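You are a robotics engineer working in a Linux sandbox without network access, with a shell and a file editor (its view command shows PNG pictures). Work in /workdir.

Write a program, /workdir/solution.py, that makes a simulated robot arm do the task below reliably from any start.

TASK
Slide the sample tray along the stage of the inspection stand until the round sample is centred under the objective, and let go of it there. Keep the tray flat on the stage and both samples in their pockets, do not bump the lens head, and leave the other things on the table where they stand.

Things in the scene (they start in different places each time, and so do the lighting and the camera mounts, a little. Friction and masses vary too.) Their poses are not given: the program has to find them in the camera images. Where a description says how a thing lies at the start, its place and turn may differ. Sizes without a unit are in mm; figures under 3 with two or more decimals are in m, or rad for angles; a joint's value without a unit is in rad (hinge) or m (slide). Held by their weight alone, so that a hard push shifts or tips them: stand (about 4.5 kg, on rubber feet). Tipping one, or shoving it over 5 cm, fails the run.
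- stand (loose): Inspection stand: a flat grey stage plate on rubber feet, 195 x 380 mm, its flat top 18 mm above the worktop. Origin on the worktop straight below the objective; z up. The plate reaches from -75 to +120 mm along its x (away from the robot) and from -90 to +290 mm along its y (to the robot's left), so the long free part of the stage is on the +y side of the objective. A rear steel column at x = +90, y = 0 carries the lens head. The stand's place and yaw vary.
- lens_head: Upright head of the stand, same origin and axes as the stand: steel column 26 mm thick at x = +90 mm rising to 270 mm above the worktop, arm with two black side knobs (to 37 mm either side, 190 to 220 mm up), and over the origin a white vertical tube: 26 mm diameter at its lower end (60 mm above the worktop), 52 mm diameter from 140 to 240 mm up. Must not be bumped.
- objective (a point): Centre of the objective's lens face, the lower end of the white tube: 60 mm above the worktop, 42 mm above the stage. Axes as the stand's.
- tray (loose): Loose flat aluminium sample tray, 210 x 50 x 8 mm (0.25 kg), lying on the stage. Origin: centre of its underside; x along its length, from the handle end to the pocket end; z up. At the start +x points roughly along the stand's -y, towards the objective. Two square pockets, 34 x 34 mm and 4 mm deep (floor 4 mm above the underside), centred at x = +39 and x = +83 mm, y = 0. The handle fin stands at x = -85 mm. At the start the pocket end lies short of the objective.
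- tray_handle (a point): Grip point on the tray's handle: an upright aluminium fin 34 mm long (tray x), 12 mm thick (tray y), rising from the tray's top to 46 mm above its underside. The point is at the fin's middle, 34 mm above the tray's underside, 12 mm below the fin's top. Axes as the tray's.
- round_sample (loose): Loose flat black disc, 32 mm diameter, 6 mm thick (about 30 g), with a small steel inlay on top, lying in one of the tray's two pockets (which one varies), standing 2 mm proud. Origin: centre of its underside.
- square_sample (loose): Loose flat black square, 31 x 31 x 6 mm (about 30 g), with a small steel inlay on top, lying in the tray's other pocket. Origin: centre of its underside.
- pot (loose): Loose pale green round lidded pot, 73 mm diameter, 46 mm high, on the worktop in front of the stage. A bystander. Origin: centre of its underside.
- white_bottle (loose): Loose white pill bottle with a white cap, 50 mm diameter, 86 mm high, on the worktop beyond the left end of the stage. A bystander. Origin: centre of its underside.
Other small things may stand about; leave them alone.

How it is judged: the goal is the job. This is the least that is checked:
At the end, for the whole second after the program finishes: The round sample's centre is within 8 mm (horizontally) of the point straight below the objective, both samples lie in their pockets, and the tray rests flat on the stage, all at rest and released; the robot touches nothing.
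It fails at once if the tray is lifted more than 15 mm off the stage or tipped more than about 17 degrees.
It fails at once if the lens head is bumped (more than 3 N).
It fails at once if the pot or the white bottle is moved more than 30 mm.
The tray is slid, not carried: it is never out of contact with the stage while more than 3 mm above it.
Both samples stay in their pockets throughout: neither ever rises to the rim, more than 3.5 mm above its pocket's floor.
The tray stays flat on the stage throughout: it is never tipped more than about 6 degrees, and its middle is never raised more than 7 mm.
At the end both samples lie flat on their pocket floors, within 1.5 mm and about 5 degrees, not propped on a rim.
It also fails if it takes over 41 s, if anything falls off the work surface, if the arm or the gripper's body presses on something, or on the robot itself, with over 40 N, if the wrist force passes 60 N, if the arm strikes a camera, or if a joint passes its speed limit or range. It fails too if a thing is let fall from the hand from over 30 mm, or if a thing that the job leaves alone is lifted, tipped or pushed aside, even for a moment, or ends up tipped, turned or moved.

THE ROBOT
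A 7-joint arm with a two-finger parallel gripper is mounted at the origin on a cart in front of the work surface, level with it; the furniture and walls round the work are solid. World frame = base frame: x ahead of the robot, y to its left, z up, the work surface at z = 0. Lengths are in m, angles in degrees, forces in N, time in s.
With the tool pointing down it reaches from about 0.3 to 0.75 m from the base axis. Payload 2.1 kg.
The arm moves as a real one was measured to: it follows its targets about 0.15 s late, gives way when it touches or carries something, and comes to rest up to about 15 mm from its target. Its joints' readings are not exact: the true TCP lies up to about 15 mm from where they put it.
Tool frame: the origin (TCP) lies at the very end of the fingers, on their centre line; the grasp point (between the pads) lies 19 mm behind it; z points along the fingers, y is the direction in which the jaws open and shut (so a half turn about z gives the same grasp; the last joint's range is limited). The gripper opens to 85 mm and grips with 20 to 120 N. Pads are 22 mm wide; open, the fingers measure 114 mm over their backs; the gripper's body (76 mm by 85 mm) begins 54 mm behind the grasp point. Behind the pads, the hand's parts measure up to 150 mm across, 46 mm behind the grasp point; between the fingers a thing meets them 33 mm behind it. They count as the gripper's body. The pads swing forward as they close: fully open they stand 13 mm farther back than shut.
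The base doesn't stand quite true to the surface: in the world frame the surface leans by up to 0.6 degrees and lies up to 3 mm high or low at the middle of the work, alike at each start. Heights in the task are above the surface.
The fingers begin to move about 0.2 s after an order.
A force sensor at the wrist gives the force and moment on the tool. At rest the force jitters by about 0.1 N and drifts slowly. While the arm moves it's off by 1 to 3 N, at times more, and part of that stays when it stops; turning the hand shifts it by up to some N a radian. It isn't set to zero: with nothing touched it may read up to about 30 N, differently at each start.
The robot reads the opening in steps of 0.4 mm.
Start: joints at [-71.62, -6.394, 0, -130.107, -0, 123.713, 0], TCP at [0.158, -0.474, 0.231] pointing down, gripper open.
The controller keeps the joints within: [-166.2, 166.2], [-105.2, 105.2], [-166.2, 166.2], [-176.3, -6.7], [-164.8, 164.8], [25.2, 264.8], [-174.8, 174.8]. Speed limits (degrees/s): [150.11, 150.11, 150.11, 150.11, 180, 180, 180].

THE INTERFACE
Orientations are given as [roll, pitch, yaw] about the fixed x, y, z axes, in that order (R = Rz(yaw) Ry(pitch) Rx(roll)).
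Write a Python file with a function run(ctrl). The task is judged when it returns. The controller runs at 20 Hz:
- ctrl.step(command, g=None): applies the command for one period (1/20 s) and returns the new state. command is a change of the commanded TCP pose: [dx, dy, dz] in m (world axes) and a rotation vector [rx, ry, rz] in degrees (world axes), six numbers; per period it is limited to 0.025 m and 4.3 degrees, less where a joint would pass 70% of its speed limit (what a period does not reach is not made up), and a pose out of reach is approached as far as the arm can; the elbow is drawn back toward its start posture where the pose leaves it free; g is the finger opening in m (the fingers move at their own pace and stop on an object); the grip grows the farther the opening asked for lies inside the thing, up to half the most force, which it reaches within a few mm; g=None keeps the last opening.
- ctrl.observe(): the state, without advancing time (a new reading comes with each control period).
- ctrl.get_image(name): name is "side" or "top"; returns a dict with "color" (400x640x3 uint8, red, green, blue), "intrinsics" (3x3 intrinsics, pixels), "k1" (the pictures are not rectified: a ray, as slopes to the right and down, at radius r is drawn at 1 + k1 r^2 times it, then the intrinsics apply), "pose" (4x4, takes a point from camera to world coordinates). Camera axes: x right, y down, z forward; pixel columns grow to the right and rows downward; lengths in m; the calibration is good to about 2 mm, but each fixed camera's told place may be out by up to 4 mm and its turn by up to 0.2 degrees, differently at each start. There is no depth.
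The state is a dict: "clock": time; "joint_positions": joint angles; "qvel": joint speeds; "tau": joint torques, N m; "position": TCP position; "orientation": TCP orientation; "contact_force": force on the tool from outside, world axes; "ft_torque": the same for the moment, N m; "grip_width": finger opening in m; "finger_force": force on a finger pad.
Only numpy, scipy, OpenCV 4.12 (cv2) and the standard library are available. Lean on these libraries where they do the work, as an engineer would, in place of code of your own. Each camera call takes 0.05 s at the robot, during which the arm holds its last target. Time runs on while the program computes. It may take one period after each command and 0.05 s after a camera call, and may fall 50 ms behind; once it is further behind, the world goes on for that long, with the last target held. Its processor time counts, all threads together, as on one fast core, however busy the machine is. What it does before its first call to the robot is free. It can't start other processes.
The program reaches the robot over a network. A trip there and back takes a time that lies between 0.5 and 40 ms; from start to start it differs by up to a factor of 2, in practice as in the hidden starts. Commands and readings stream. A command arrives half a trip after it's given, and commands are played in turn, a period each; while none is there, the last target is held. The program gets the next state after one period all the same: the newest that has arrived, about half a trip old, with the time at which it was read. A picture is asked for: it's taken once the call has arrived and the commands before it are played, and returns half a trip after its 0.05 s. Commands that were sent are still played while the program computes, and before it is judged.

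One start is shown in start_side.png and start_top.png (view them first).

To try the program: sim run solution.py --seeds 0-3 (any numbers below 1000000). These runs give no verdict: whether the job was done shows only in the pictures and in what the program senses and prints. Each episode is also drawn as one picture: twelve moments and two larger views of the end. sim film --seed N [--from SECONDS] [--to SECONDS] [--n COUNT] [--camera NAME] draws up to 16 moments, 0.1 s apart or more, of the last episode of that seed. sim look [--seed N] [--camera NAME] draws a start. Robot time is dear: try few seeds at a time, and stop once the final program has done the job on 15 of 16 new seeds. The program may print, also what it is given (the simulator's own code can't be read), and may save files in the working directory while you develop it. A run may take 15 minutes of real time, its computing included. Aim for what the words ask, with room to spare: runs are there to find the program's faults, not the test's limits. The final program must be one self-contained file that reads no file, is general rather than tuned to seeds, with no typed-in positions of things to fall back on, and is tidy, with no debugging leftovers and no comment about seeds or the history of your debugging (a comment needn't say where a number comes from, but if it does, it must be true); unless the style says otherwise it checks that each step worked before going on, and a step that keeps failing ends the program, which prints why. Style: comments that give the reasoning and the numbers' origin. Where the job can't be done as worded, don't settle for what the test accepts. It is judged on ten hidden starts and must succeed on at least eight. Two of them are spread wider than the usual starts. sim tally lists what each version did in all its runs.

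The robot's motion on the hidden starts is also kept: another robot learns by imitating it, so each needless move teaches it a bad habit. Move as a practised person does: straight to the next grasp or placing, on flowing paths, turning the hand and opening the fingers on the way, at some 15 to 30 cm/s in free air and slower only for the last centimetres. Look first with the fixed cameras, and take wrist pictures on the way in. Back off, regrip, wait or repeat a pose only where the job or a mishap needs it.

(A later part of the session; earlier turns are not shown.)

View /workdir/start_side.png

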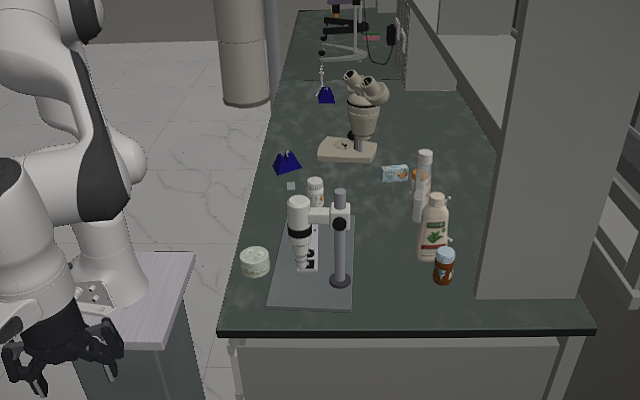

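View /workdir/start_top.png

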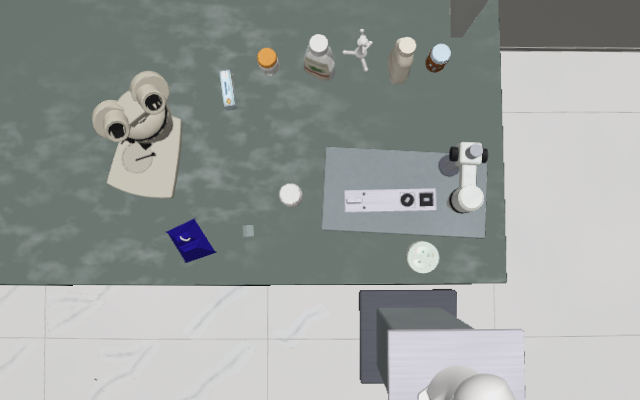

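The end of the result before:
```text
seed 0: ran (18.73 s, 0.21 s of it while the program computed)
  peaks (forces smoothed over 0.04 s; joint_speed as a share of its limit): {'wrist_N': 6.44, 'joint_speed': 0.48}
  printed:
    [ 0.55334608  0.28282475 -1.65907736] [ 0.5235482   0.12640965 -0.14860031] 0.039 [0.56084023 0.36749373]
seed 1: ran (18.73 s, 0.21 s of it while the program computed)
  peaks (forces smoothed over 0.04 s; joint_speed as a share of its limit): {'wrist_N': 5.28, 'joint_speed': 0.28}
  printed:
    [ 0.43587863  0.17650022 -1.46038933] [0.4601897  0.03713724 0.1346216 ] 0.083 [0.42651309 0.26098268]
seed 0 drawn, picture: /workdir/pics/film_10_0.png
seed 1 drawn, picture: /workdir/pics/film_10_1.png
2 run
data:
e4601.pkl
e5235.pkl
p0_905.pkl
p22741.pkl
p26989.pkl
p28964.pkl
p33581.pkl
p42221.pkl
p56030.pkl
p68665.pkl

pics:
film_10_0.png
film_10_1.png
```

View /workdir/pics/film_10_0.png

```bash
cd /workdir; python3 -c "import matplotlib; print(matplotlib.__version__)"; cat > a1.py <<'E'
import pickle,sys,cv2,numpy as np
from scipy.spatial.transform import Rotation as Rot
np.set_printoptions(precision=1,suppress=True,linewidth=200)
rows=[]
for f in sys.argv[1:]:
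    L,P,tr,st,pk=pickle.load(open(f,'rb'))
    f0=L[0]['contact_force']
    for i,l in enumerate(L):
        if i%4==0:
            R=Rot.from_euler('xyz',l['orientation'],degrees=True)
            print(i,l['tag'],'%.2f'%l['clock'],l['ref']*1e3,'err',(l['position']-l['ref'])*1e3,'trim',(l['cmd']-l['ref'])*1e3,'rot',(R*Rot.from_rotvec(l['refR']).inv()).as_rotvec(degrees=True),'F',l['contact_force']-f0,'w %.1f %.0f'%(l['grip_width']*1e3,l['finger_force']))
    rows.append(np.hstack([cv2.resize(P[k]['top']['color'][60:280,270:490,::-1],None,fx=2,fy=2,interpolation=cv2.INTER_CUBIC) for k in('hover','open','shut','end')]))
    rows.append(np.hstack([cv2.resize(P[k]['side']['color'][100:320,220:440,::-1],None,fx=2,fy=2,interpolation=cv2.INTER_CUBIC) for k in('hover','open','shut','end')]))
cv2.imwrite('m2.png',np.vstack(rows))
E
python3 a1.py data/e5235.pkl data/e4601.pkl
```

View /workdir/m2.png

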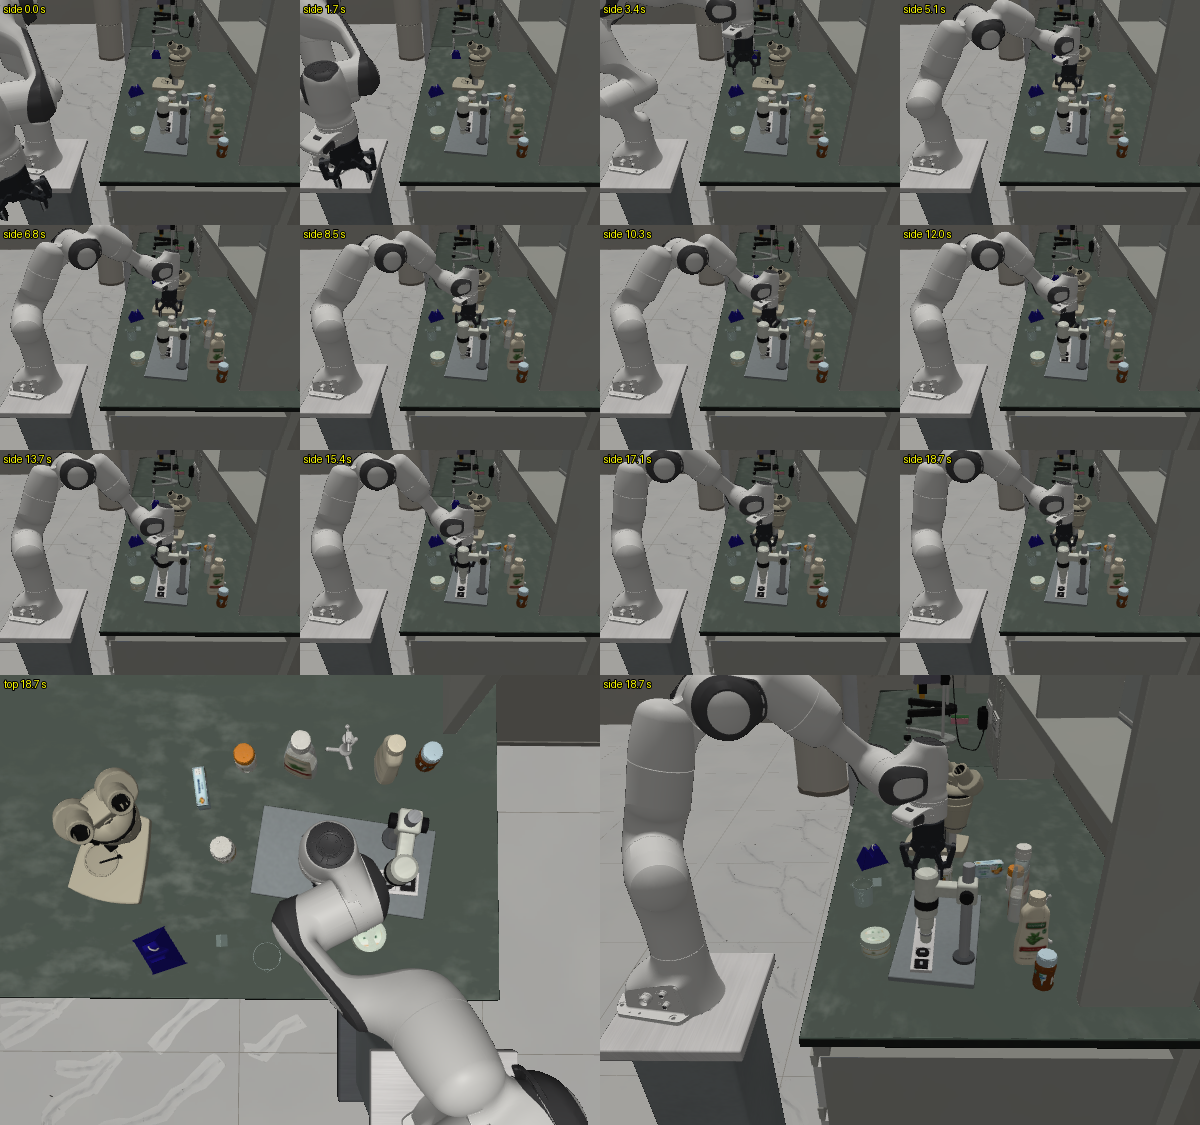

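```text
0 go 0.36 [ 157.7 -474.4  230.3] err [-0. -0. -0.] trim [0. 0. 0.] rot [0.1 0.  0. ] F [0. 0. 0.] w 85.6 0
4 go 0.56 [ 158.2 -473.4  230.5] err [-0.5 -1.1 -0.3] trim [0. 0. 0.] rot [0.1 0.  0. ] F [-0.2  0.2 -0.1] w 79.9 0
8 go 0.76 [ 160.5 -468.5  231.7] err [-2.9 -5.9 -1.4] trim [0. 0. 0.] rot [0.1 0.  0.1] F [-0.1  0.1 -0. ] w 69.9 0
12 go 0.96 [ 165.7 -457.6  234.2] err [ -5.6 -14.6  -4.8] trim [0. 0. 0.] rot [0.2 0.1 0.8] F [-0.8 -0.6 -0.4] w 69.9 0
16 go 1.16 [ 174.5 -439.3  238.5] err [ -6.8 -23.4  -7.8] trim [0. 0. 0.] rot [0.1 0.2 1.6] F [ 0.  -0.1 -0.5] w 69.9 0
20 go 1.36 [ 187.3 -412.5  244.7] err [ -8.6 -31.4  -8.9] trim [0. 0. 0.] rot [-0.2  0.3  2.1] F [-0.5  1.6 -1.2] w 69.9 0
24 go 1.56 [ 204.2 -377.2  252.8] err [-10.4 -37.7  -9.8] trim [0. 0. 0.] rot [-0.1  0.4  2.4] F [-1.4  0.6  0. ] w 69.9 0
28 go 1.76 [ 225.2 -333.3  262.5] err [-11.7 -43.2 -10.5] trim [0. 0. 0.] rot [0.  0.4 2.7] F [-0.7  0.7 -1.5] w 69.9 0
32 go 1.96 [ 250.  -281.6  273.6] err [-12.8 -47.7 -10.7] trim [0. 0. 0.] rot [0.1 0.5 2.9] F [ 1.1 -1.5 -0.5] w 69.9 0
36 go 2.16 [ 278.1 -223.   285.6] err [-14.  -50.7 -10.2] trim [0. 0. 0.] rot [0.1 0.5 3.2] F [-1.3  0.1 -1.1] w 69.9 0
40 go 2.36 [ 308.8 -158.8  297.8] err [-15.7 -52.4  -9.3] trim [0. 0. 0.] rot [-0.2  0.4  3.4] F [-0.9  0.3 -0.8] w 69.9 0
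44 go 2.56 [341.5 -90.5 309.6] err [-18.8 -53.5 -10. ] trim [0. 0. 0.] rot [-0.8  0.   3.5] F [-0.2 -0.   0.6] w 69.9 0
48 go 2.76 [375.4 -19.7 320. ] err [-22.5 -54.5  -9.9] trim [0. 0. 0.] rot [-1.6 -0.8  3.5] F [ 2.1  2.3 -2.4] w 69.9 0
52 go 2.96 [409.7  51.8 327.9] err [-26.1 -55.3  -5.3] trim [0. 0. 0.] rot [-2.4 -2.   3.4] F [-0.5  0.2  1. ] w 69.9 0
56 go 3.16 [443.4 122.2 331.9] err [-31.  -53.9  -1.5] trim [0. 0. 0.] rot [-2.4 -2.1  3.3] F [-0.5 -0.1 -1.2] w 69.9 0
60 go 3.36 [475.6 189.5 330. ] err [-35.6 -50.4   3.6] trim [0. 0. 0.] rot [-1.4 -1.7  2.9] F [ 0.4 -1.7 -0.8] w 69.9 0
64 go 3.56 [505.3 251.5 321.2] err [-36.4 -50.2   9.8] trim [0. 0. 0.] rot [-1.8 -1.8  2.8] F [ 1.8 -2.1 -1.2] w 69.9 0
68 go 3.76 [531.  305.2 303.2] err [-34.6 -47.   22.3] trim [0. 0. 0.] rot [-1.8 -2.1  2.7] F [ 1.2 -0.3  1.4] w 69.9 0
72 go 3.96 [548.7 342.2 268.9] err [-23.9 -33.7  36.3] trim [0. 0. 0.] rot [-0.5 -1.7  2.5] F [0.4 1.8 0.6] w 69.9 0
76 go 4.16 [556.7 358.9 228.2] err [-15.  -17.8  28.6] trim [0. 0. 0.] rot [-0.   0.6  2.2] F [ 1.7 -2.5 -1.1] w 69.9 0
80 go 4.36 [559.6 364.9 193.7] err [-11.2  -7.3  17.5] trim [0. 0. 0.] rot [-0.   1.6  2. ] F [ 0.6  0.2 -2.1] w 69.9 0
84 go 4.56 [560.5 366.8 168.3] err [-7.7 -4.6 15.1] trim [0. 0. 0.] rot [-0.2  1.6  1.7] F [ 1.4  1.3 -1.3] w 69.9 0
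88 go 4.76 [560.8 367.4 151.9] err [-4.5 -4.  10.1] trim [0. 0. 0.] rot [-0.7  1.4  1.7] F [ 0.6 -0.8 -0.4] w 69.9 0
92 go 4.96 [560.8 367.5 143.3] err [-2.5 -4.5  3.9] trim [0. 0. 0.] rot [-1.1  1.   1.7] F [ 0.8  0.  -0.5] w 69.9 0
96 go 5.16 [560.8 367.5 140.3] err [-1.8 -4.1  0.7] trim [0. 0. 0.] rot [-1.2  0.8  1.2] F [-0.1 -0.6 -1.1] w 69.9 0
100 rest 5.36 [560.8 367.5 140. ] err [-1.4 -3.2 -2.7] trim [0. 0. 0.] rot [-1.2  0.8  0.6] F [ 0.7  0.1 -0.1] w 69.9 0
104 rest 5.56 [560.8 367.5 140. ] err [-1.2 -2.5 -5.2] trim [0. 0. 0.] rot [-1.2  0.8  0. ] F [ 1.  -0.1 -0.1] w 69.9 0
108 rest 5.76 [560.8 367.5 140. ] err [-1.1 -2.4 -4.7] trim [0. 0. 0.] rot [-1.3  0.7 -0.4] F [ 1.  -0.4 -0.3] w 69.9 0
112 rest 5.96 [560.8 367.5 140. ] err [-1.  -2.5 -4.2] trim [0. 0. 0.] rot [-1.3  0.7 -0.5] F [ 1.  -0.  -0.5] w 69.9 0
116 trim 6.16 [560.8 367.5 140. ] err [-0.9 -2.5 -4.4] trim [0.3 0.8 1.3] rot [-1.3  0.7 -0.5] F [ 0.8 -0.1 -0.6] w 69.9 0
120 trim 6.36 [560.8 367.5 140. ] err [ 0.7 -0.5 -2.4] trim [0.5 1.9 3.6] rot [-0.8  0.5 -0.3] F [ 0.9 -0.1 -0.5] w 69.9 0
124 trim 6.56 [560.8 367.5 140. ] err [1.9 0.9 0.4] trim [-0.3  1.8  4.3] rot [-0.2  0.2 -0.1] F [ 0.4 -0.6 -0.3] w 69.9 0
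128 trim 6.76 [560.8 367.5 140. ] err [0.8 0.6 0.4] trim [-1.2  1.2  4. ] rot [0.  0.1 0.1] F [ 0.7  0.  -0.2] w 69.9 0
132 trim 6.96 [560.8 367.5 140. ] err [-0.2  0.  -0.1] trim [-1.4  1.   3.9] rot [ 0.1 -0.   0.1] F [ 0.5  0.1 -0.3] w 69.9 0
136 trim 7.16 [560.8 367.5 140. ] err [-0.4 -0.3  0.1] trim [-1.2  1.1  3.9] rot [ 0.  -0.1  0. ] F [ 0.7  0.4 -0.1] w 69.9 0
140 down 7.47 [560.8 367.5 140. ] err [-0.4 -0.4 -0. ] trim [-1.   1.3  3.8] rot [-0.  -0.1 -0. ] F [ 0.8  0.  -0.5] w 69.9 0
144 down 7.67 [560.8 367.5 136.5] err [-0.4 -0.5  3.2] trim [-0.8  1.5  3.9] rot [-0. -0. -0.] F [ 0.8  0.3 -0.7] w 69.9 0
148 down 7.87 [560.8 367.5 124. ] err [-1.2 -1.2 12.7] trim [-0.5  1.9  3.5] rot [-0.1 -0.  -0. ] F [1.4 0.2 0.6] w 69.9 0
152 down 8.07 [560.8 367.5 103.1] err [-3.7 -2.8 20.7] trim [0.8 3.1 1.4] rot [-0.1 -0.   0. ] F [0.3 0.9 0.4] w 69.9 0
156 down 8.27 [560.8 367.5  78.9] err [-3.4 -2.3 19.2] trim [ 3.2  4.7 -0.6] rot [-0.  0.  0.] F [ 1.3 -0.1 -0.4] w 69.9 0
160 down 8.47 [560.8 367.5  58. ] err [-1.9 -1.2 12.1] trim [ 4.8  5.8 -0.2] rot [0.1 0.  0. ] F [ 0.1 -0.4 -0.7] w 69.9 0
164 down 8.67 [560.8 367.5  45.5] err [-1.3 -0.6  6.3] trim [5.8 6.4 1.7] rot [ 0.2 -0.1  0. ] F [ 0.8 -0.8 -1.3] w 69.9 0
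168 down 8.87 [560.8 367.5  42. ] err [-0.7 -0.2  3. ] trim [6.5 6.6 2.3] rot [ 0.1 -0.1 -0. ] F [ 0.6  0.  -0.8] w 69.9 0
172 down 9.07 [560.8 367.5  42. ] err [0.6 0.5 2.4] trim [6.6 6.6 1.2] rot [ 0.1 -0.2 -0. ] F [ 0.5 -0.4 -0.2] w 69.9 0
176 close 9.37 [560.8 367.5  42. ] err [0.6 0.4 0.8] trim [6.4 6.4 0.4] rot [ 0.1 -0.1 -0. ] F [ 1.  -0.1 -0.2] w 69.9 0
180 close 9.57 [560.8 367.5  42. ] err [0.9 0.5 0.8] trim [6.4 6.4 0.4] rot [ 0.1 -0.1 -0. ] F [ 0.9 -0.2 -0.1] w 57.2 0
184 close 9.77 [560.8 367.5  42. ] err [0.9 0.6 0.8] trim [6.4 6.4 0.4] rot [ 0.1 -0.1 -0. ] F [ 0.7 -0.2 -0.2] w 26.6 0
188 close 9.97 [560.8 367.5  42. ] err [2.2 1.4 1.5] trim [6.4 6.4 0.4] rot [ 0.2 -0.3  0. ] F [ 0.5  0.1 -0.7] w 11.0 59
192 close 10.17 [560.8 367.5  42. ] err [2.2 1.4 1.3] trim [6.4 6.4 0.4] rot [ 0.1 -0.3  0. ] F [-0.  -0.5  2.2] w 11.0 59
196 close 10.37 [560.8 367.5  42. ] err [2.3 1.4 1.3] trim [6.4 6.4 0.4] rot [ 0.1 -0.3  0. ] F [-0.  -0.8  2.3] w 11.0 59
200 slide 10.68 [560.8 367.5  42. ] err [2.3 1.4 1.3] trim [6.2 6.3 0.2] rot [ 0.1 -0.3  0. ] F [-0.  -0.8  2.7] w 11.0 59
204 slide 10.88 [560.7 366.9  42. ] err [2.4 2.  1.3] trim [ 5.2  5.7 -0.4] rot [ 0.1 -0.3 -0. ] F [-0.2 -0.7  3.4] w 11.0 59
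208 slide 11.07 [560.1 364.4  42. ] err [3.  4.5 1.2] trim [ 4.3  5.1 -0.8] rot [ 0.2 -0.3 -0. ] F [-0.6 -0.1  4.5] w 11.0 60
212 slide 11.28 [559.  359.1  42. ] err [4.4 9.4 1.2] trim [ 3.2  3.7 -0.8] rot [ 0.3 -0.2 -0. ] F [-0.8  1.6  5.3] w 11.0 60
216 slide 11.47 [557.1 350.8  42. ] err [ 7.3 12.9  1.1] trim [ 1.4  1.4 -0.6] rot [ 0.1 -0.2  0. ] F [0.9 2.2 4.2] w 11.0 60
220 slide 11.68 [554.6 339.8  42. ] err [ 8.6 13.2  0.8] trim [-1.1 -1.  -0.5] rot [-0.  -0.4  0.2] F [1.4 1.5 6.1] w 11.0 60
224 slide 11.88 [551.7 326.7  42. ] err [ 7.1 12.3  0.5] trim [-3.6 -2.6 -0.2] rot [-0.1 -0.5  0.2] F [1.  1.2 4.5] w 11.0 60
228 slide 12.07 [548.5 312.4  42. ] err [ 4.9 11.   0.3] trim [-5.2 -3.1 -0.3] rot [-0.1 -0.4  0.2] F [1.9 2.1 4.3] w 11.0 60
232 slide 12.28 [545.2 297.8  42. ] err [ 2.9 10.4  0. ] trim [-5.8 -3.  -0.5] rot [-0.1 -0.3  0.2] F [1.  2.8 4.2] w 11.0 60
236 slide 12.47 [542.1 283.9  42. ] err [ 1.7  9.6 -0.2] trim [-5.8 -2.8 -0.7] rot [-0.1 -0.3  0.2] F [0.8 2.3 4.8] w 11.0 60
240 slide 12.68 [539.4 271.8  42. ] err [ 1.   8.2 -0.4] trim [-5.5 -2.5 -0.8] rot [-0.1 -0.2  0.2] F [1.  1.3 3.8] w 11.0 60
244 slide 12.88 [537.2 262.1  42. ] err [ 0.4  6.4 -0.6] trim [-5.1 -2.2 -1.1] rot [-0.1 -0.2  0.2] F [1.  1.7 4.2] w 11.0 60
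248 slide 13.07 [535.7 255.3  42. ] err [-0.1  4.5 -0.7] trim [-4.6 -2.  -1.4] rot [-0.  -0.2  0.3] F [2.  1.8 4.2] w 11.0 60
252 slide 13.28 [534.8 251.5  42. ] err [-0.6  2.6 -0.8] trim [-4.1 -2.  -1.6] rot [-0.  -0.2  0.3] F [0.9 1.6 3.2] w 11.0 60
256 slide 13.47 [534.5 250.1  42. ] err [-0.9  1.1 -0.9] trim [-3.7 -2.  -1.9] rot [-0.  -0.2  0.3] F [0.4 1.8 4.2] w 11.0 60
260 slide 13.68 [534.5 249.9  42. ] err [-1.   0.5 -0.9] trim [-3.2 -2.1 -2.1] rot [ 0.  -0.2  0.3] F [0.7 1.9 4.3] w 11.0 60
264 slide 13.88 [534.5 249.9  42. ] err [-1.   0.5 -0.9] trim [-2.8 -2.3 -2.3] rot [ 0.  -0.2  0.3] F [0.6 2.  4.5] w 11.0 60
268 slide 14.07 [534.5 249.9  42. ] err [-1.   0.4 -0.9] trim [-2.4 -2.5 -2.4] rot [ 0.  -0.2  0.3] F [0.4 2.  4.9] w 11.0 60
272 slide 14.28 [534.5 249.9  42. ] err [-0.8  0.1 -0.9] trim [-2.1 -2.6 -2.4] rot [ 0.  -0.2  0.2] F [0.1 1.8 4.9] w 11.0 60
276 slide 14.47 [534.5 249.9  42. ] err [-0.7 -0.1 -0.9] trim [-1.8 -2.6 -2.4] rot [ 0.  -0.2  0.2] F [0.1 1.8 4.9] w 11.0 60
280 open 14.78 [534.5 249.9  42. ] err [-0.7 -0.2 -0.9] trim [-1.6 -2.6 -2.4] rot [ 0.  -0.2  0.2] F [0.1 1.8 4.8] w 11.0 60
284 open 14.97 [534.5 249.9  42. ] err [-1.1 -0.8 -1.3] trim [-1.6 -2.6 -2.4] rot [-0.  -0.1  0.2] F [0.2 0.6 0.1] w 17.0 0
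288 open 15.18 [534.5 249.9  42. ] err [-3.5 -4.7 -4. ] trim [-1.6 -2.6 -2.4] rot [-0.2  0.2  0.1] F [ 0.5 -0.2 -0.1] w 46.9 0
292 open 15.38 [534.5 249.9  42. ] err [-3.5 -4.8 -4. ] trim [-1.6 -2.6 -2.4] rot [-0.2  0.2  0.1] F [ 0.8 -0.3 -0. ] w 50.1 0
296 open 15.57 [534.5 249.9  42. ] err [-3.5 -4.8 -4. ] trim [-1.6 -2.6 -2.4] rot [-0.2  0.2  0.1] F [ 0.5 -0.4 -0. ] w 50.1 0
300 up 15.88 [534.5 249.9  42.1] err [-3.5 -4.8 -4.1] trim [-1.6 -2.6 -2.4] rot [-0.2  0.2  0.1] F [ 0.9 -0.2 -0.2] w 50.1 0
304 up 16.08 [534.5 251.7  47.8] err [-3.5 -6.5 -9.8] trim [-1.6 -2.6 -2.4] rot [-0.2  0.2  0.1] F [ 0.8 -0.3 -0.2] w 50.1 0
308 up 16.28 [534.5 257.5  67.1] err [ -1.5 -11.1 -24.7] trim [-1.6 -2.6 -2.4] rot [ 0.  -0.2  0.1] F [ 0.9 -1.  -1.3] w 50.1 0
312 up 16.48 [534.5 266.1  95.7] err [  4.8 -10.4 -31.2] trim [-1.6 -2.6 -2.4] rot [ 0.8 -1.7  0.6] F [ 1.5 -0.1 -1.6] w 50.1 0
316 up 16.68 [534.5 274.2 122.9] err [  5.   -8.7 -26. ] trim [-1.6 -2.6 -2.4] rot [ 1.  -2.   1.4] F [-0.6  0.4  0.3] w 50.1 0
320 up 16.88 [534.5 279.  138.8] err [  3.8  -6.9 -14.8] trim [-1.6 -2.6 -2.4] rot [ 1.  -1.9  1.9] F [ 1.9 -0.4  0.7] w 50.1 0
324 up 17.08 [534.5 279.9 142. ] err [ 2.8 -5.  -6.4] trim [-1.6 -2.6 -2.4] rot [ 0.9 -1.8  2. ] F [ 1.  -0.1  1.2] w 50.1 0
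328 up 17.28 [534.5 279.9 142. ] err [ 2.3 -5.  -6. ] trim [-1.6 -2.6 -2.4] rot [ 0.9 -1.7  2. ] F [ 0.8  0.1 -0.1] w 50.1 0
0 go 0.36 [ 157.6 -474.4  230.3] err [-0. -0.  0.] trim [0. 0. 0.] rot [ 0.1  0.  -0. ] F [0. 0. 0.] w 85.6 0
4 go 0.56 [ 158.  -473.5  230.5] err [-0.4 -1.  -0.3] trim [0. 0. 0.] rot [0.1 0.  0. ] F [-0.1  0.1  0.1] w 79.9 0
8 go 0.76 [ 159.6 -469.1  231.7] err [-1.9 -5.3 -1.4] trim [0. 0. 0.] rot [0.1 0.  0.1] F [-0.3  0.1 -0.1] w 69.9 0
12 go 0.96 [ 163.1 -459.4  234.3] err [ -4.2 -13.5  -4.8] trim [0. 0. 0.] rot [0.2 0.1 0.4] F [-0.   0.  -0.5] w 69.9 0
16 go 1.16 [ 169.1 -443.   238.7] err [ -4.8 -21.8  -7.8] trim [0. 0. 0.] rot [0.1 0.1 1.3] F [-0.9 -0.7 -1.2] w 69.9 0
20 go 1.36 [ 177.9 -419.2  245. ] err [ -5.8 -29.2  -9. ] trim [0. 0. 0.] rot [-0.2  0.2  1.7] F [ 0.3 -0.3  0.4] w 69.9 0
24 go 1.56 [ 189.4 -387.5  253.2] err [ -7.2 -35.1  -9.9] trim [0. 0. 0.] rot [-0.2  0.4  1.9] F [-0.5  0.1  0. ] w 69.9 0
28 go 1.76 [ 203.8 -348.3  263.2] err [ -7.9 -40.3 -10.7] trim [0. 0. 0.] rot [0.  0.4 2.1] F [-1.4 -0.5 -0.2] w 69.9 0
32 go 1.96 [ 220.7 -302.1  274.5] err [ -8.4 -44.6 -11. ] trim [0. 0. 0.] rot [0.2 0.5 2.3] F [-0.1  0.1 -0.6] w 69.9 0
36 go 2.16 [ 239.8 -249.6  286.7] err [ -8.9 -47.7 -10.6] trim [0. 0. 0.] rot [0.3 0.6 2.4] F [ 1.1  1.  -1.2] w 69.9 0
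40 go 2.36 [ 260.9 -192.1  299.2] err [ -9.5 -49.6  -9.6] trim [0. 0. 0.] rot [0.2 0.7 2.6] F [-0.3  0.1  0.6] w 69.9 0
44 go 2.56 [ 283.3 -130.9  311.1] err [-10.6 -50.4  -8.1] trim [0. 0. 0.] rot [-0.2  0.6  2.7] F [-0.   1.3 -1.8] w 69.9 0
48 go 2.76 [306.5 -67.3 321.5] err [-12.4 -50.7  -7.7] trim [0. 0. 0.] rot [-0.7  0.2  2.7] F [-1.2 -0.6  2.9] w 69.9 0
52 go 2.96 [330.   -2.9 329. ] err [-14.8 -50.9  -7.6] trim [0. 0. 0.] rot [-1.4 -0.6  2.6] F [-2.5 -0.9 -0.1] w 69.9 0
56 go 3.16 [353.2  60.5 332. ] err [-17.  -50.3  -2.3] trim [0. 0. 0.] rot [-2.  -1.6  2.5] F [ 1.  -0.9  0.3] w 69.9 0
60 go 3.36 [375.4 121.1 328.2] err [-23.3 -48.3   4.1] trim [0. 0. 0.] rot [-2.1 -1.3  2.3] F [-2.7 -0.  -0.3] w 69.9 0
64 go 3.56 [395.6 176.3 316.7] err [-23.8 -45.7  10.6] trim [0. 0. 0.] rot [-1.9 -1.1  2.1] F [-1.4 -0.2 -0.8] w 69.9 0
68 go 3.76 [411.9 221.  292.1] err [-20.9 -35.5  20.5] trim [0. 0. 0.] rot [-0.9 -1.   1.8] F [ 1.1  1.  -0.4] w 69.9 0
72 go 3.96 [421.  245.8 254. ] err [-15.5 -22.3  30.9] trim [0. 0. 0.] rot [-0.9 -0.7  1.6] F [-1.3  1.  -2. ] w 69.9 0
76 go 4.16 [424.6 255.7 216.7] err [-10.  -12.3  31. ] trim [0. 0. 0.] rot [-0.7  0.2  1.4] F [0.6 0.8 0.9] w 69.9 0
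80 go 4.36 [425.9 259.3 186.5] err [-7.1 -6.9 23.8] trim [0. 0. 0.] rot [-0.4  1.   1.3] F [ 1.3 -0.2  1.3] w 69.9 0
84 go 4.56 [426.4 260.6 164.5] err [-6.6 -4.3 17.1] trim [0. 0. 0.] rot [-0.3  1.3  1.2] F [0.5 0.1 0.6] w 69.9 0
88 go 4.76 [426.5 260.9 150.3] err [-5.9 -3.4 11.6] trim [0. 0. 0.] rot [-0.3  1.4  1.1] F [ 0.2 -0.5 -0.1] w 69.9 0
92 go 4.96 [426.5 261.  142.8] err [-5.4 -2.6  6.4] trim [0. 0. 0.] rot [-0.2  1.4  1. ] F [-1.  -0.9 -0.3] w 69.9 0
96 go 5.16 [426.5 261.  140.2] err [-4.9 -2.1  2.9] trim [0. 0. 0.] rot [-0.2  1.5  1. ] F [-0.2 -0.2  0.2] w 69.9 0
100 rest 5.36 [426.5 261.  140. ] err [-4.7 -1.8  1.6] trim [0. 0. 0.] rot [-0.2  1.5  1. ] F [-0.2  0.2  0.3] w 69.9 0
104 rest 5.56 [426.5 261.  140. ] err [-4.5 -1.8  1.4] trim [0. 0. 0.] rot [-0.2  1.4  1. ] F [0.1 0.2 0.4] w 69.9 0
108 rest 5.76 [426.5 261.  140. ] err [-4.4 -2.   1.1] trim [0. 0. 0.] rot [-0.3  1.4  1. ] F [-0.5  0.3  0.2] w 69.9 0
112 rest 5.96 [426.5 261.  140. ] err [-4.3 -2.1  0.9] trim [0. 0. 0.] rot [-0.3  1.4  1. ] F [-0.5  0.2  0.2] w 69.9 0
116 trim 6.16 [426.5 261.  140. ] err [-4.2 -2.1  0.7] trim [ 1.3  0.6 -0.2] rot [-0.4  1.3  1. ] F [-0.3  0.1  0.1] w 69.9 0
120 trim 6.36 [426.5 261.  140. ] err [-2.1 -0.7  1. ] trim [ 3.4  1.7 -0.7] rot [-0.1  0.9  0.6] F [-0.7  0.4 -0.2] w 69.9 0
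124 trim 6.56 [426.5 261.  140. ] err [-0.7  0.4  0.3] trim [ 4.3  1.8 -1.2] rot [0.1 0.3 0.1] F [-0.2  0.3  0.1] w 69.9 0
128 trim 6.76 [426.5 261.  140. ] err [ 0.   0.4 -0.4] trim [ 4.5  1.5 -1.2] rot [ 0.1  0.  -0.1] F [-0.3  0.1  0.2] w 69.9 0
132 trim 6.96 [426.5 261.  140. ] err [ 0.4  0.2 -0.5] trim [ 4.4  1.3 -0.9] rot [ 0.  -0.1 -0.1] F [-0.4  0.4  0.1] w 69.9 0
136 trim 7.16 [426.5 261.  140. ] err [ 0.4  0.1 -0.6] trim [ 4.2  1.2 -0.6] rot [-0.  -0.1 -0.1] F [-0.2  0.3 -0.1] w 69.9 0
140 down 7.47 [426.5 261.  140. ] err [ 0.4  0.1 -0.7] trim [ 3.9  1.1 -0.2] rot [-0.1 -0.1 -0.1] F [-0.2 -0.   0.3] w 69.9 0
144 down 7.67 [426.5 261.  136.5] err [0.4 0.  2.6] trim [3.7 1.  0.3] rot [-0.1 -0.1 -0.1] F [-0.3 -0.2  0.1] w 69.9 0
148 down 7.87 [426.5 261.  124. ] err [-0.6 -0.8 12.7] trim [3.6 1.2 0. ] rot [-0.1 -0.1 -0.1] F [-0.6  0.1  0.5] w 69.9 0
152 down 8.07 [426.5 261.  103.1] err [-2.2 -1.5 19.3] trim [ 4.4  1.8 -1.8] rot [-0.  -0.   0.1] F [-1.7  1.7  0.4] w 69.9 0
156 down 8.27 [426.5 261.   78.9] err [-1.8 -1.4 18.4] trim [ 5.8  2.8 -3. ] rot [0.  0.1 0.2] F [-1.1 -0.   0.2] w 69.9 0
160 down 8.47 [426.5 261.   58. ] err [-0.6 -0.4 12.9] trim [ 6.5  3.4 -2.5] rot [0.  0.1 0.1] F [-0.1  0.1 -0.9] w 69.9 0
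164 down 8.67 [426.5 261.   45.5] err [-0.2  0.2  5.8] trim [ 6.8  3.4 -0.9] rot [0.1 0.1 0. ] F [-0.9  0.3 -0.8] w 69.9 0
168 down 8.87 [426.5 261.   42. ] err [0.2 0.4 0.7] trim [6.8 3.3 0.4] rot [ 0.1 -0.1 -0. ] F [-0.7 -0.2 -0. ] w 69.9 0
172 down 9.07 [426.5 261.   42. ] err [0.7 0.3 0.1] trim [6.5 3.  0.7] rot [-0.  -0.2 -0. ] F [-0.5  0.1  0.1] w 69.9 0
176 close 9.37 [426.5 261.   42. ] err [ 0.9 -0.2 -0.1] trim [6.3 3.  0.6] rot [-0.2 -0.3  0. ] F [-0.4  0.   0.2] w 69.9 0
180 close 9.57 [426.5 261.   42. ] err [ 1.  -0.6 -0.2] trim [6.3 3.  0.6] rot [-0.3 -0.3  0. ] F [-0.3  0.1  0.3] w 57.2 0
184 close 9.77 [426.5 261.   42. ] err [ 1.5 -0.7 -0.2] trim [6.3 3.  0.6] rot [-0.3 -0.4  0.1] F [0.5 0.2 1.4] w 26.6 0
188 close 9.97 [426.5 261.   42. ] err [3.2 0.1 0.6] trim [6.3 3.  0.6] rot [-0.3 -0.7 -0. ] F [-0.6 -0.3  0.3] w 11.0 60
192 close 10.17 [426.5 261.   42. ] err [3.1 0.1 0.5] trim [6.3 3.  0.6] rot [-0.4 -0.7  0.1] F [-1.6 -0.2  3.3] w 11.0 60
196 close 10.37 [426.5 261.   42. ] err [3.2 0.1 0.5] trim [6.3 3.  0.6] rot [-0.4 -0.8  0.1] F [-1.7 -0.2  3.3] w 11.0 60
200 slide 10.68 [426.5 261.   42. ] err [3.3 0.1 0.5] trim [6.  3.  0.5] rot [-0.5 -0.8  0.1] F [-2.2 -0.5  4.4] w 11.0 60
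204 slide 10.88 [426.6 260.7  42. ] err [3.2 0.4 0.4] trim [4.7 2.9 0.2] rot [-0.5 -0.8  0.1] F [-1.7 -0.4  4.4] w 11.0 60
208 slide 11.07 [426.9 259.5  42. ] err [2.8 1.7 0.4] trim [3.4 2.8 0. ] rot [-0.6 -0.9  0. ] F [-1.4 -0.3  4.5] w 11.0 60
212 slide 11.28 [427.6 256.9  42. ] err [2.2 4.2 0.4] trim [ 2.2  2.4 -0.2] rot [-0.5 -0.8 -0.1] F [-1.4  1.1  4.3] w 11.0 60
216 slide 11.47 [428.7 252.9  42. ] err [1.9 6.9 0.4] trim [ 1.2  1.2 -0.5] rot [-0.5 -0.9 -0.4] F [-0.9  1.2  3.8] w 11.0 60
220 slide 11.68 [430.1 247.6  42. ] err [2.5 7.5 0.3] trim [-0.1 -0.3 -0.8] rot [-0.6 -1.  -1. ] F [-0.9  1.1  4.4] w 11.0 60
224 slide 11.88 [431.8 241.3  42. ] err [1.5 7.2 0.2] trim [-1.4 -1.5 -0.9] rot [-0.6 -1.1 -1.2] F [-1.   1.6  5.3] w 11.0 60
228 slide 12.07 [433.6 234.3  42. ] err [-0.2  6.7  0.1] trim [-2.3 -2.3 -0.9] rot [-0.6 -1.1 -1.3] F [0.2 1.9 3.9] w 11.0 60
232 slide 12.28 [435.5 227.3  42. ] err [-1.5  6.3 -0. ] trim [-2.6 -2.8 -1.1] rot [-0.7 -1.1 -1.3] F [-0.6  2.1  4.5] w 11.0 60
236 slide 12.47 [437.3 220.6  42. ] err [-1.7  5.3 -0.1] trim [-2.5 -3.1 -1.3] rot [-0.7 -1.  -1.2] F [-1.2  1.7  4.9] w 11.0 60
240 slide 12.68 [438.9 214.7  42. ] err [-1.5  4.2 -0.2] trim [-2.3 -3.1 -1.2] rot [-0.7 -1.  -1.2] F [-0.8  2.1  5.8] w 11.0 60
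244 slide 12.88 [440.1 210.   42. ] err [-1.3  3.4 -0.2] trim [-2.2 -3.1 -1.2] rot [-0.7 -1.  -1.2] F [-0.4  1.7  4.2] w 11.0 60
248 slide 13.07 [441.  206.7  42. ] err [-1.   2.4 -0.3] trim [-2.  -3.1 -1.3] rot [-0.7 -1.  -1.2] F [-0.7  1.9  4.6] w 11.0 60
252 slide 13.28 [441.5 204.9  42. ] err [-0.7  1.5 -0.3] trim [-1.9 -3.2 -1.4] rot [-0.7 -1.  -1.2] F [-0.5  1.8  4.6] w 11.0 60
256 slide 13.47 [441.7 204.2  42. ] err [-0.4  0.7 -0.3] trim [-1.8 -3.3 -1.6] rot [-0.6 -1.  -1.2] F [-0.9  1.6  5. ] w 11.0 60
260 slide 13.68 [441.7 204.1  42. ] err [-0.3  0.4 -0.3] trim [-1.7 -3.4 -1.6] rot [-0.6 -1.  -1.2] F [-0.7  1.7  5. ] w 11.0 60
264 slide 13.88 [441.7 204.1  42. ] err [-0.3  0.3 -0.3] trim [-1.6 -3.5 -1.7] rot [-0.6 -1.  -1.2] F [-0.6  1.7  4.9] w 11.0 60
268 slide 14.07 [441.7 204.1  42. ] err [-0.2  0.2 -0.3] trim [-1.5 -3.7 -1.8] rot [-0.6 -1.  -1.2] F [-0.7  1.9  5. ] w 11.0 60
272 slide 14.28 [441.7 204.1  42. ] err [-0.1 -0.  -0.3] trim [-1.4 -3.7 -1.8] rot [-0.6 -1.  -1.2] F [-0.8  1.9  5. ] w 11.0 60
276 slide 14.47 [441.7 204.1  42. ] err [-0.1 -0.  -0.3] trim [-1.3 -3.7 -1.8] rot [-0.6 -1.  -1.2] F [-0.8  2.   4.9] w 11.0 60
280 open 14.78 [441.7 204.1  42. ] err [-0.1 -0.  -0.3] trim [-1.3 -3.7 -1.8] rot [-0.6 -1.  -1.2] F [-0.8  1.9  4.9] w 11.0 60
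284 open 14.97 [441.7 204.1  42. ] err [-0.7 -0.7 -0.8] trim [-1.3 -3.7 -1.8] rot [-0.7 -0.9 -1.2] F [-0.2  0.2  0.7] w 17.0 0
288 open 15.18 [441.7 204.1  42. ] err [-3.7 -4.7 -3.3] trim [-1.3 -3.7 -1.8] rot [-0.9 -0.5 -1.3] F [-0.5 -0.5  0.1] w 46.5 0
292 open 15.38 [441.7 204.1  42. ] err [-3.7 -4.7 -3.3] trim [-1.3 -3.7 -1.8] rot [-0.9 -0.5 -1.3] F [-0.3 -0.3  0. ] w 50.1 0
296 open 15.57 [441.7 204.1  42. ] err [-3.7 -4.7 -3.3] trim [-1.3 -3.7 -1.8] rot [-0.9 -0.5 -1.3] F [-0.4 -0.2  0.1] w 50.1 0
300 up 15.88 [441.7 204.1  42.1] err [-3.7 -4.7 -3.4] trim [-1.3 -3.7 -1.8] rot [-0.9 -0.5 -1.3] F [-0.5 -0.2 -0. ] w 50.1 0
304 up 16.08 [441.7 205.9  47.8] err [-3.7 -6.4 -9.1] trim [-1.3 -3.7 -1.8] rot [-0.9 -0.5 -1.3] F [-0.5 -0.3 -0. ] w 50.1 0
308 up 16.28 [441.7 211.6  67.1] err [ -1.3 -11.  -24.2] trim [-1.3 -3.7 -1.8] rot [-0.7 -1.  -1.3] F [-0.6  0.2 -1.3] w 50.1 0
312 up 16.48 [441.7 220.2  95.7] err [  5.1 -11.3 -31.8] trim [-1.3 -3.7 -1.8] rot [ 0.  -2.4 -0.8] F [-1.4 -0.5 -1.4] w 50.1 0
316 up 16.68 [441.7 228.4 122.9] err [  5.9  -9.7 -26.6] trim [-1.3 -3.7 -1.8] rot [ 0.1 -2.6  0.1] F [-0.  -0.   1.1] w 50.1 0
320 up 16.88 [441.7 233.2 138.8] err [  4.5  -7.9 -14.7] trim [-1.3 -3.7 -1.8] rot [ 0.1 -2.7  0.5] F [-0.1  0.1  0.8] w 50.1 0
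324 up 17.08 [441.7 234.1 142. ] err [ 3.1 -6.3 -5.6] trim [-1.3 -3.7 -1.8] rot [ 0.1 -2.6  0.6] F [-0.5 -0.1  0.2] w 50.1 0
328 up 17.28 [441.7 234.1 142. ] err [ 2.5 -6.4 -5. ] trim [-1.3 -3.7 -1.8] rot [-0.  -2.5  0.6] F [-0.2  0.1  0.1] w 50.1 0
Traceback (most recent call last):
  File "<string>", line 1, in <module>
    import matplotlib; print(matplotlib.__version__)
    ^^^^^^^^^^^^^^^^^
ModuleNotFoundError: No module named 'matplotlib'
```

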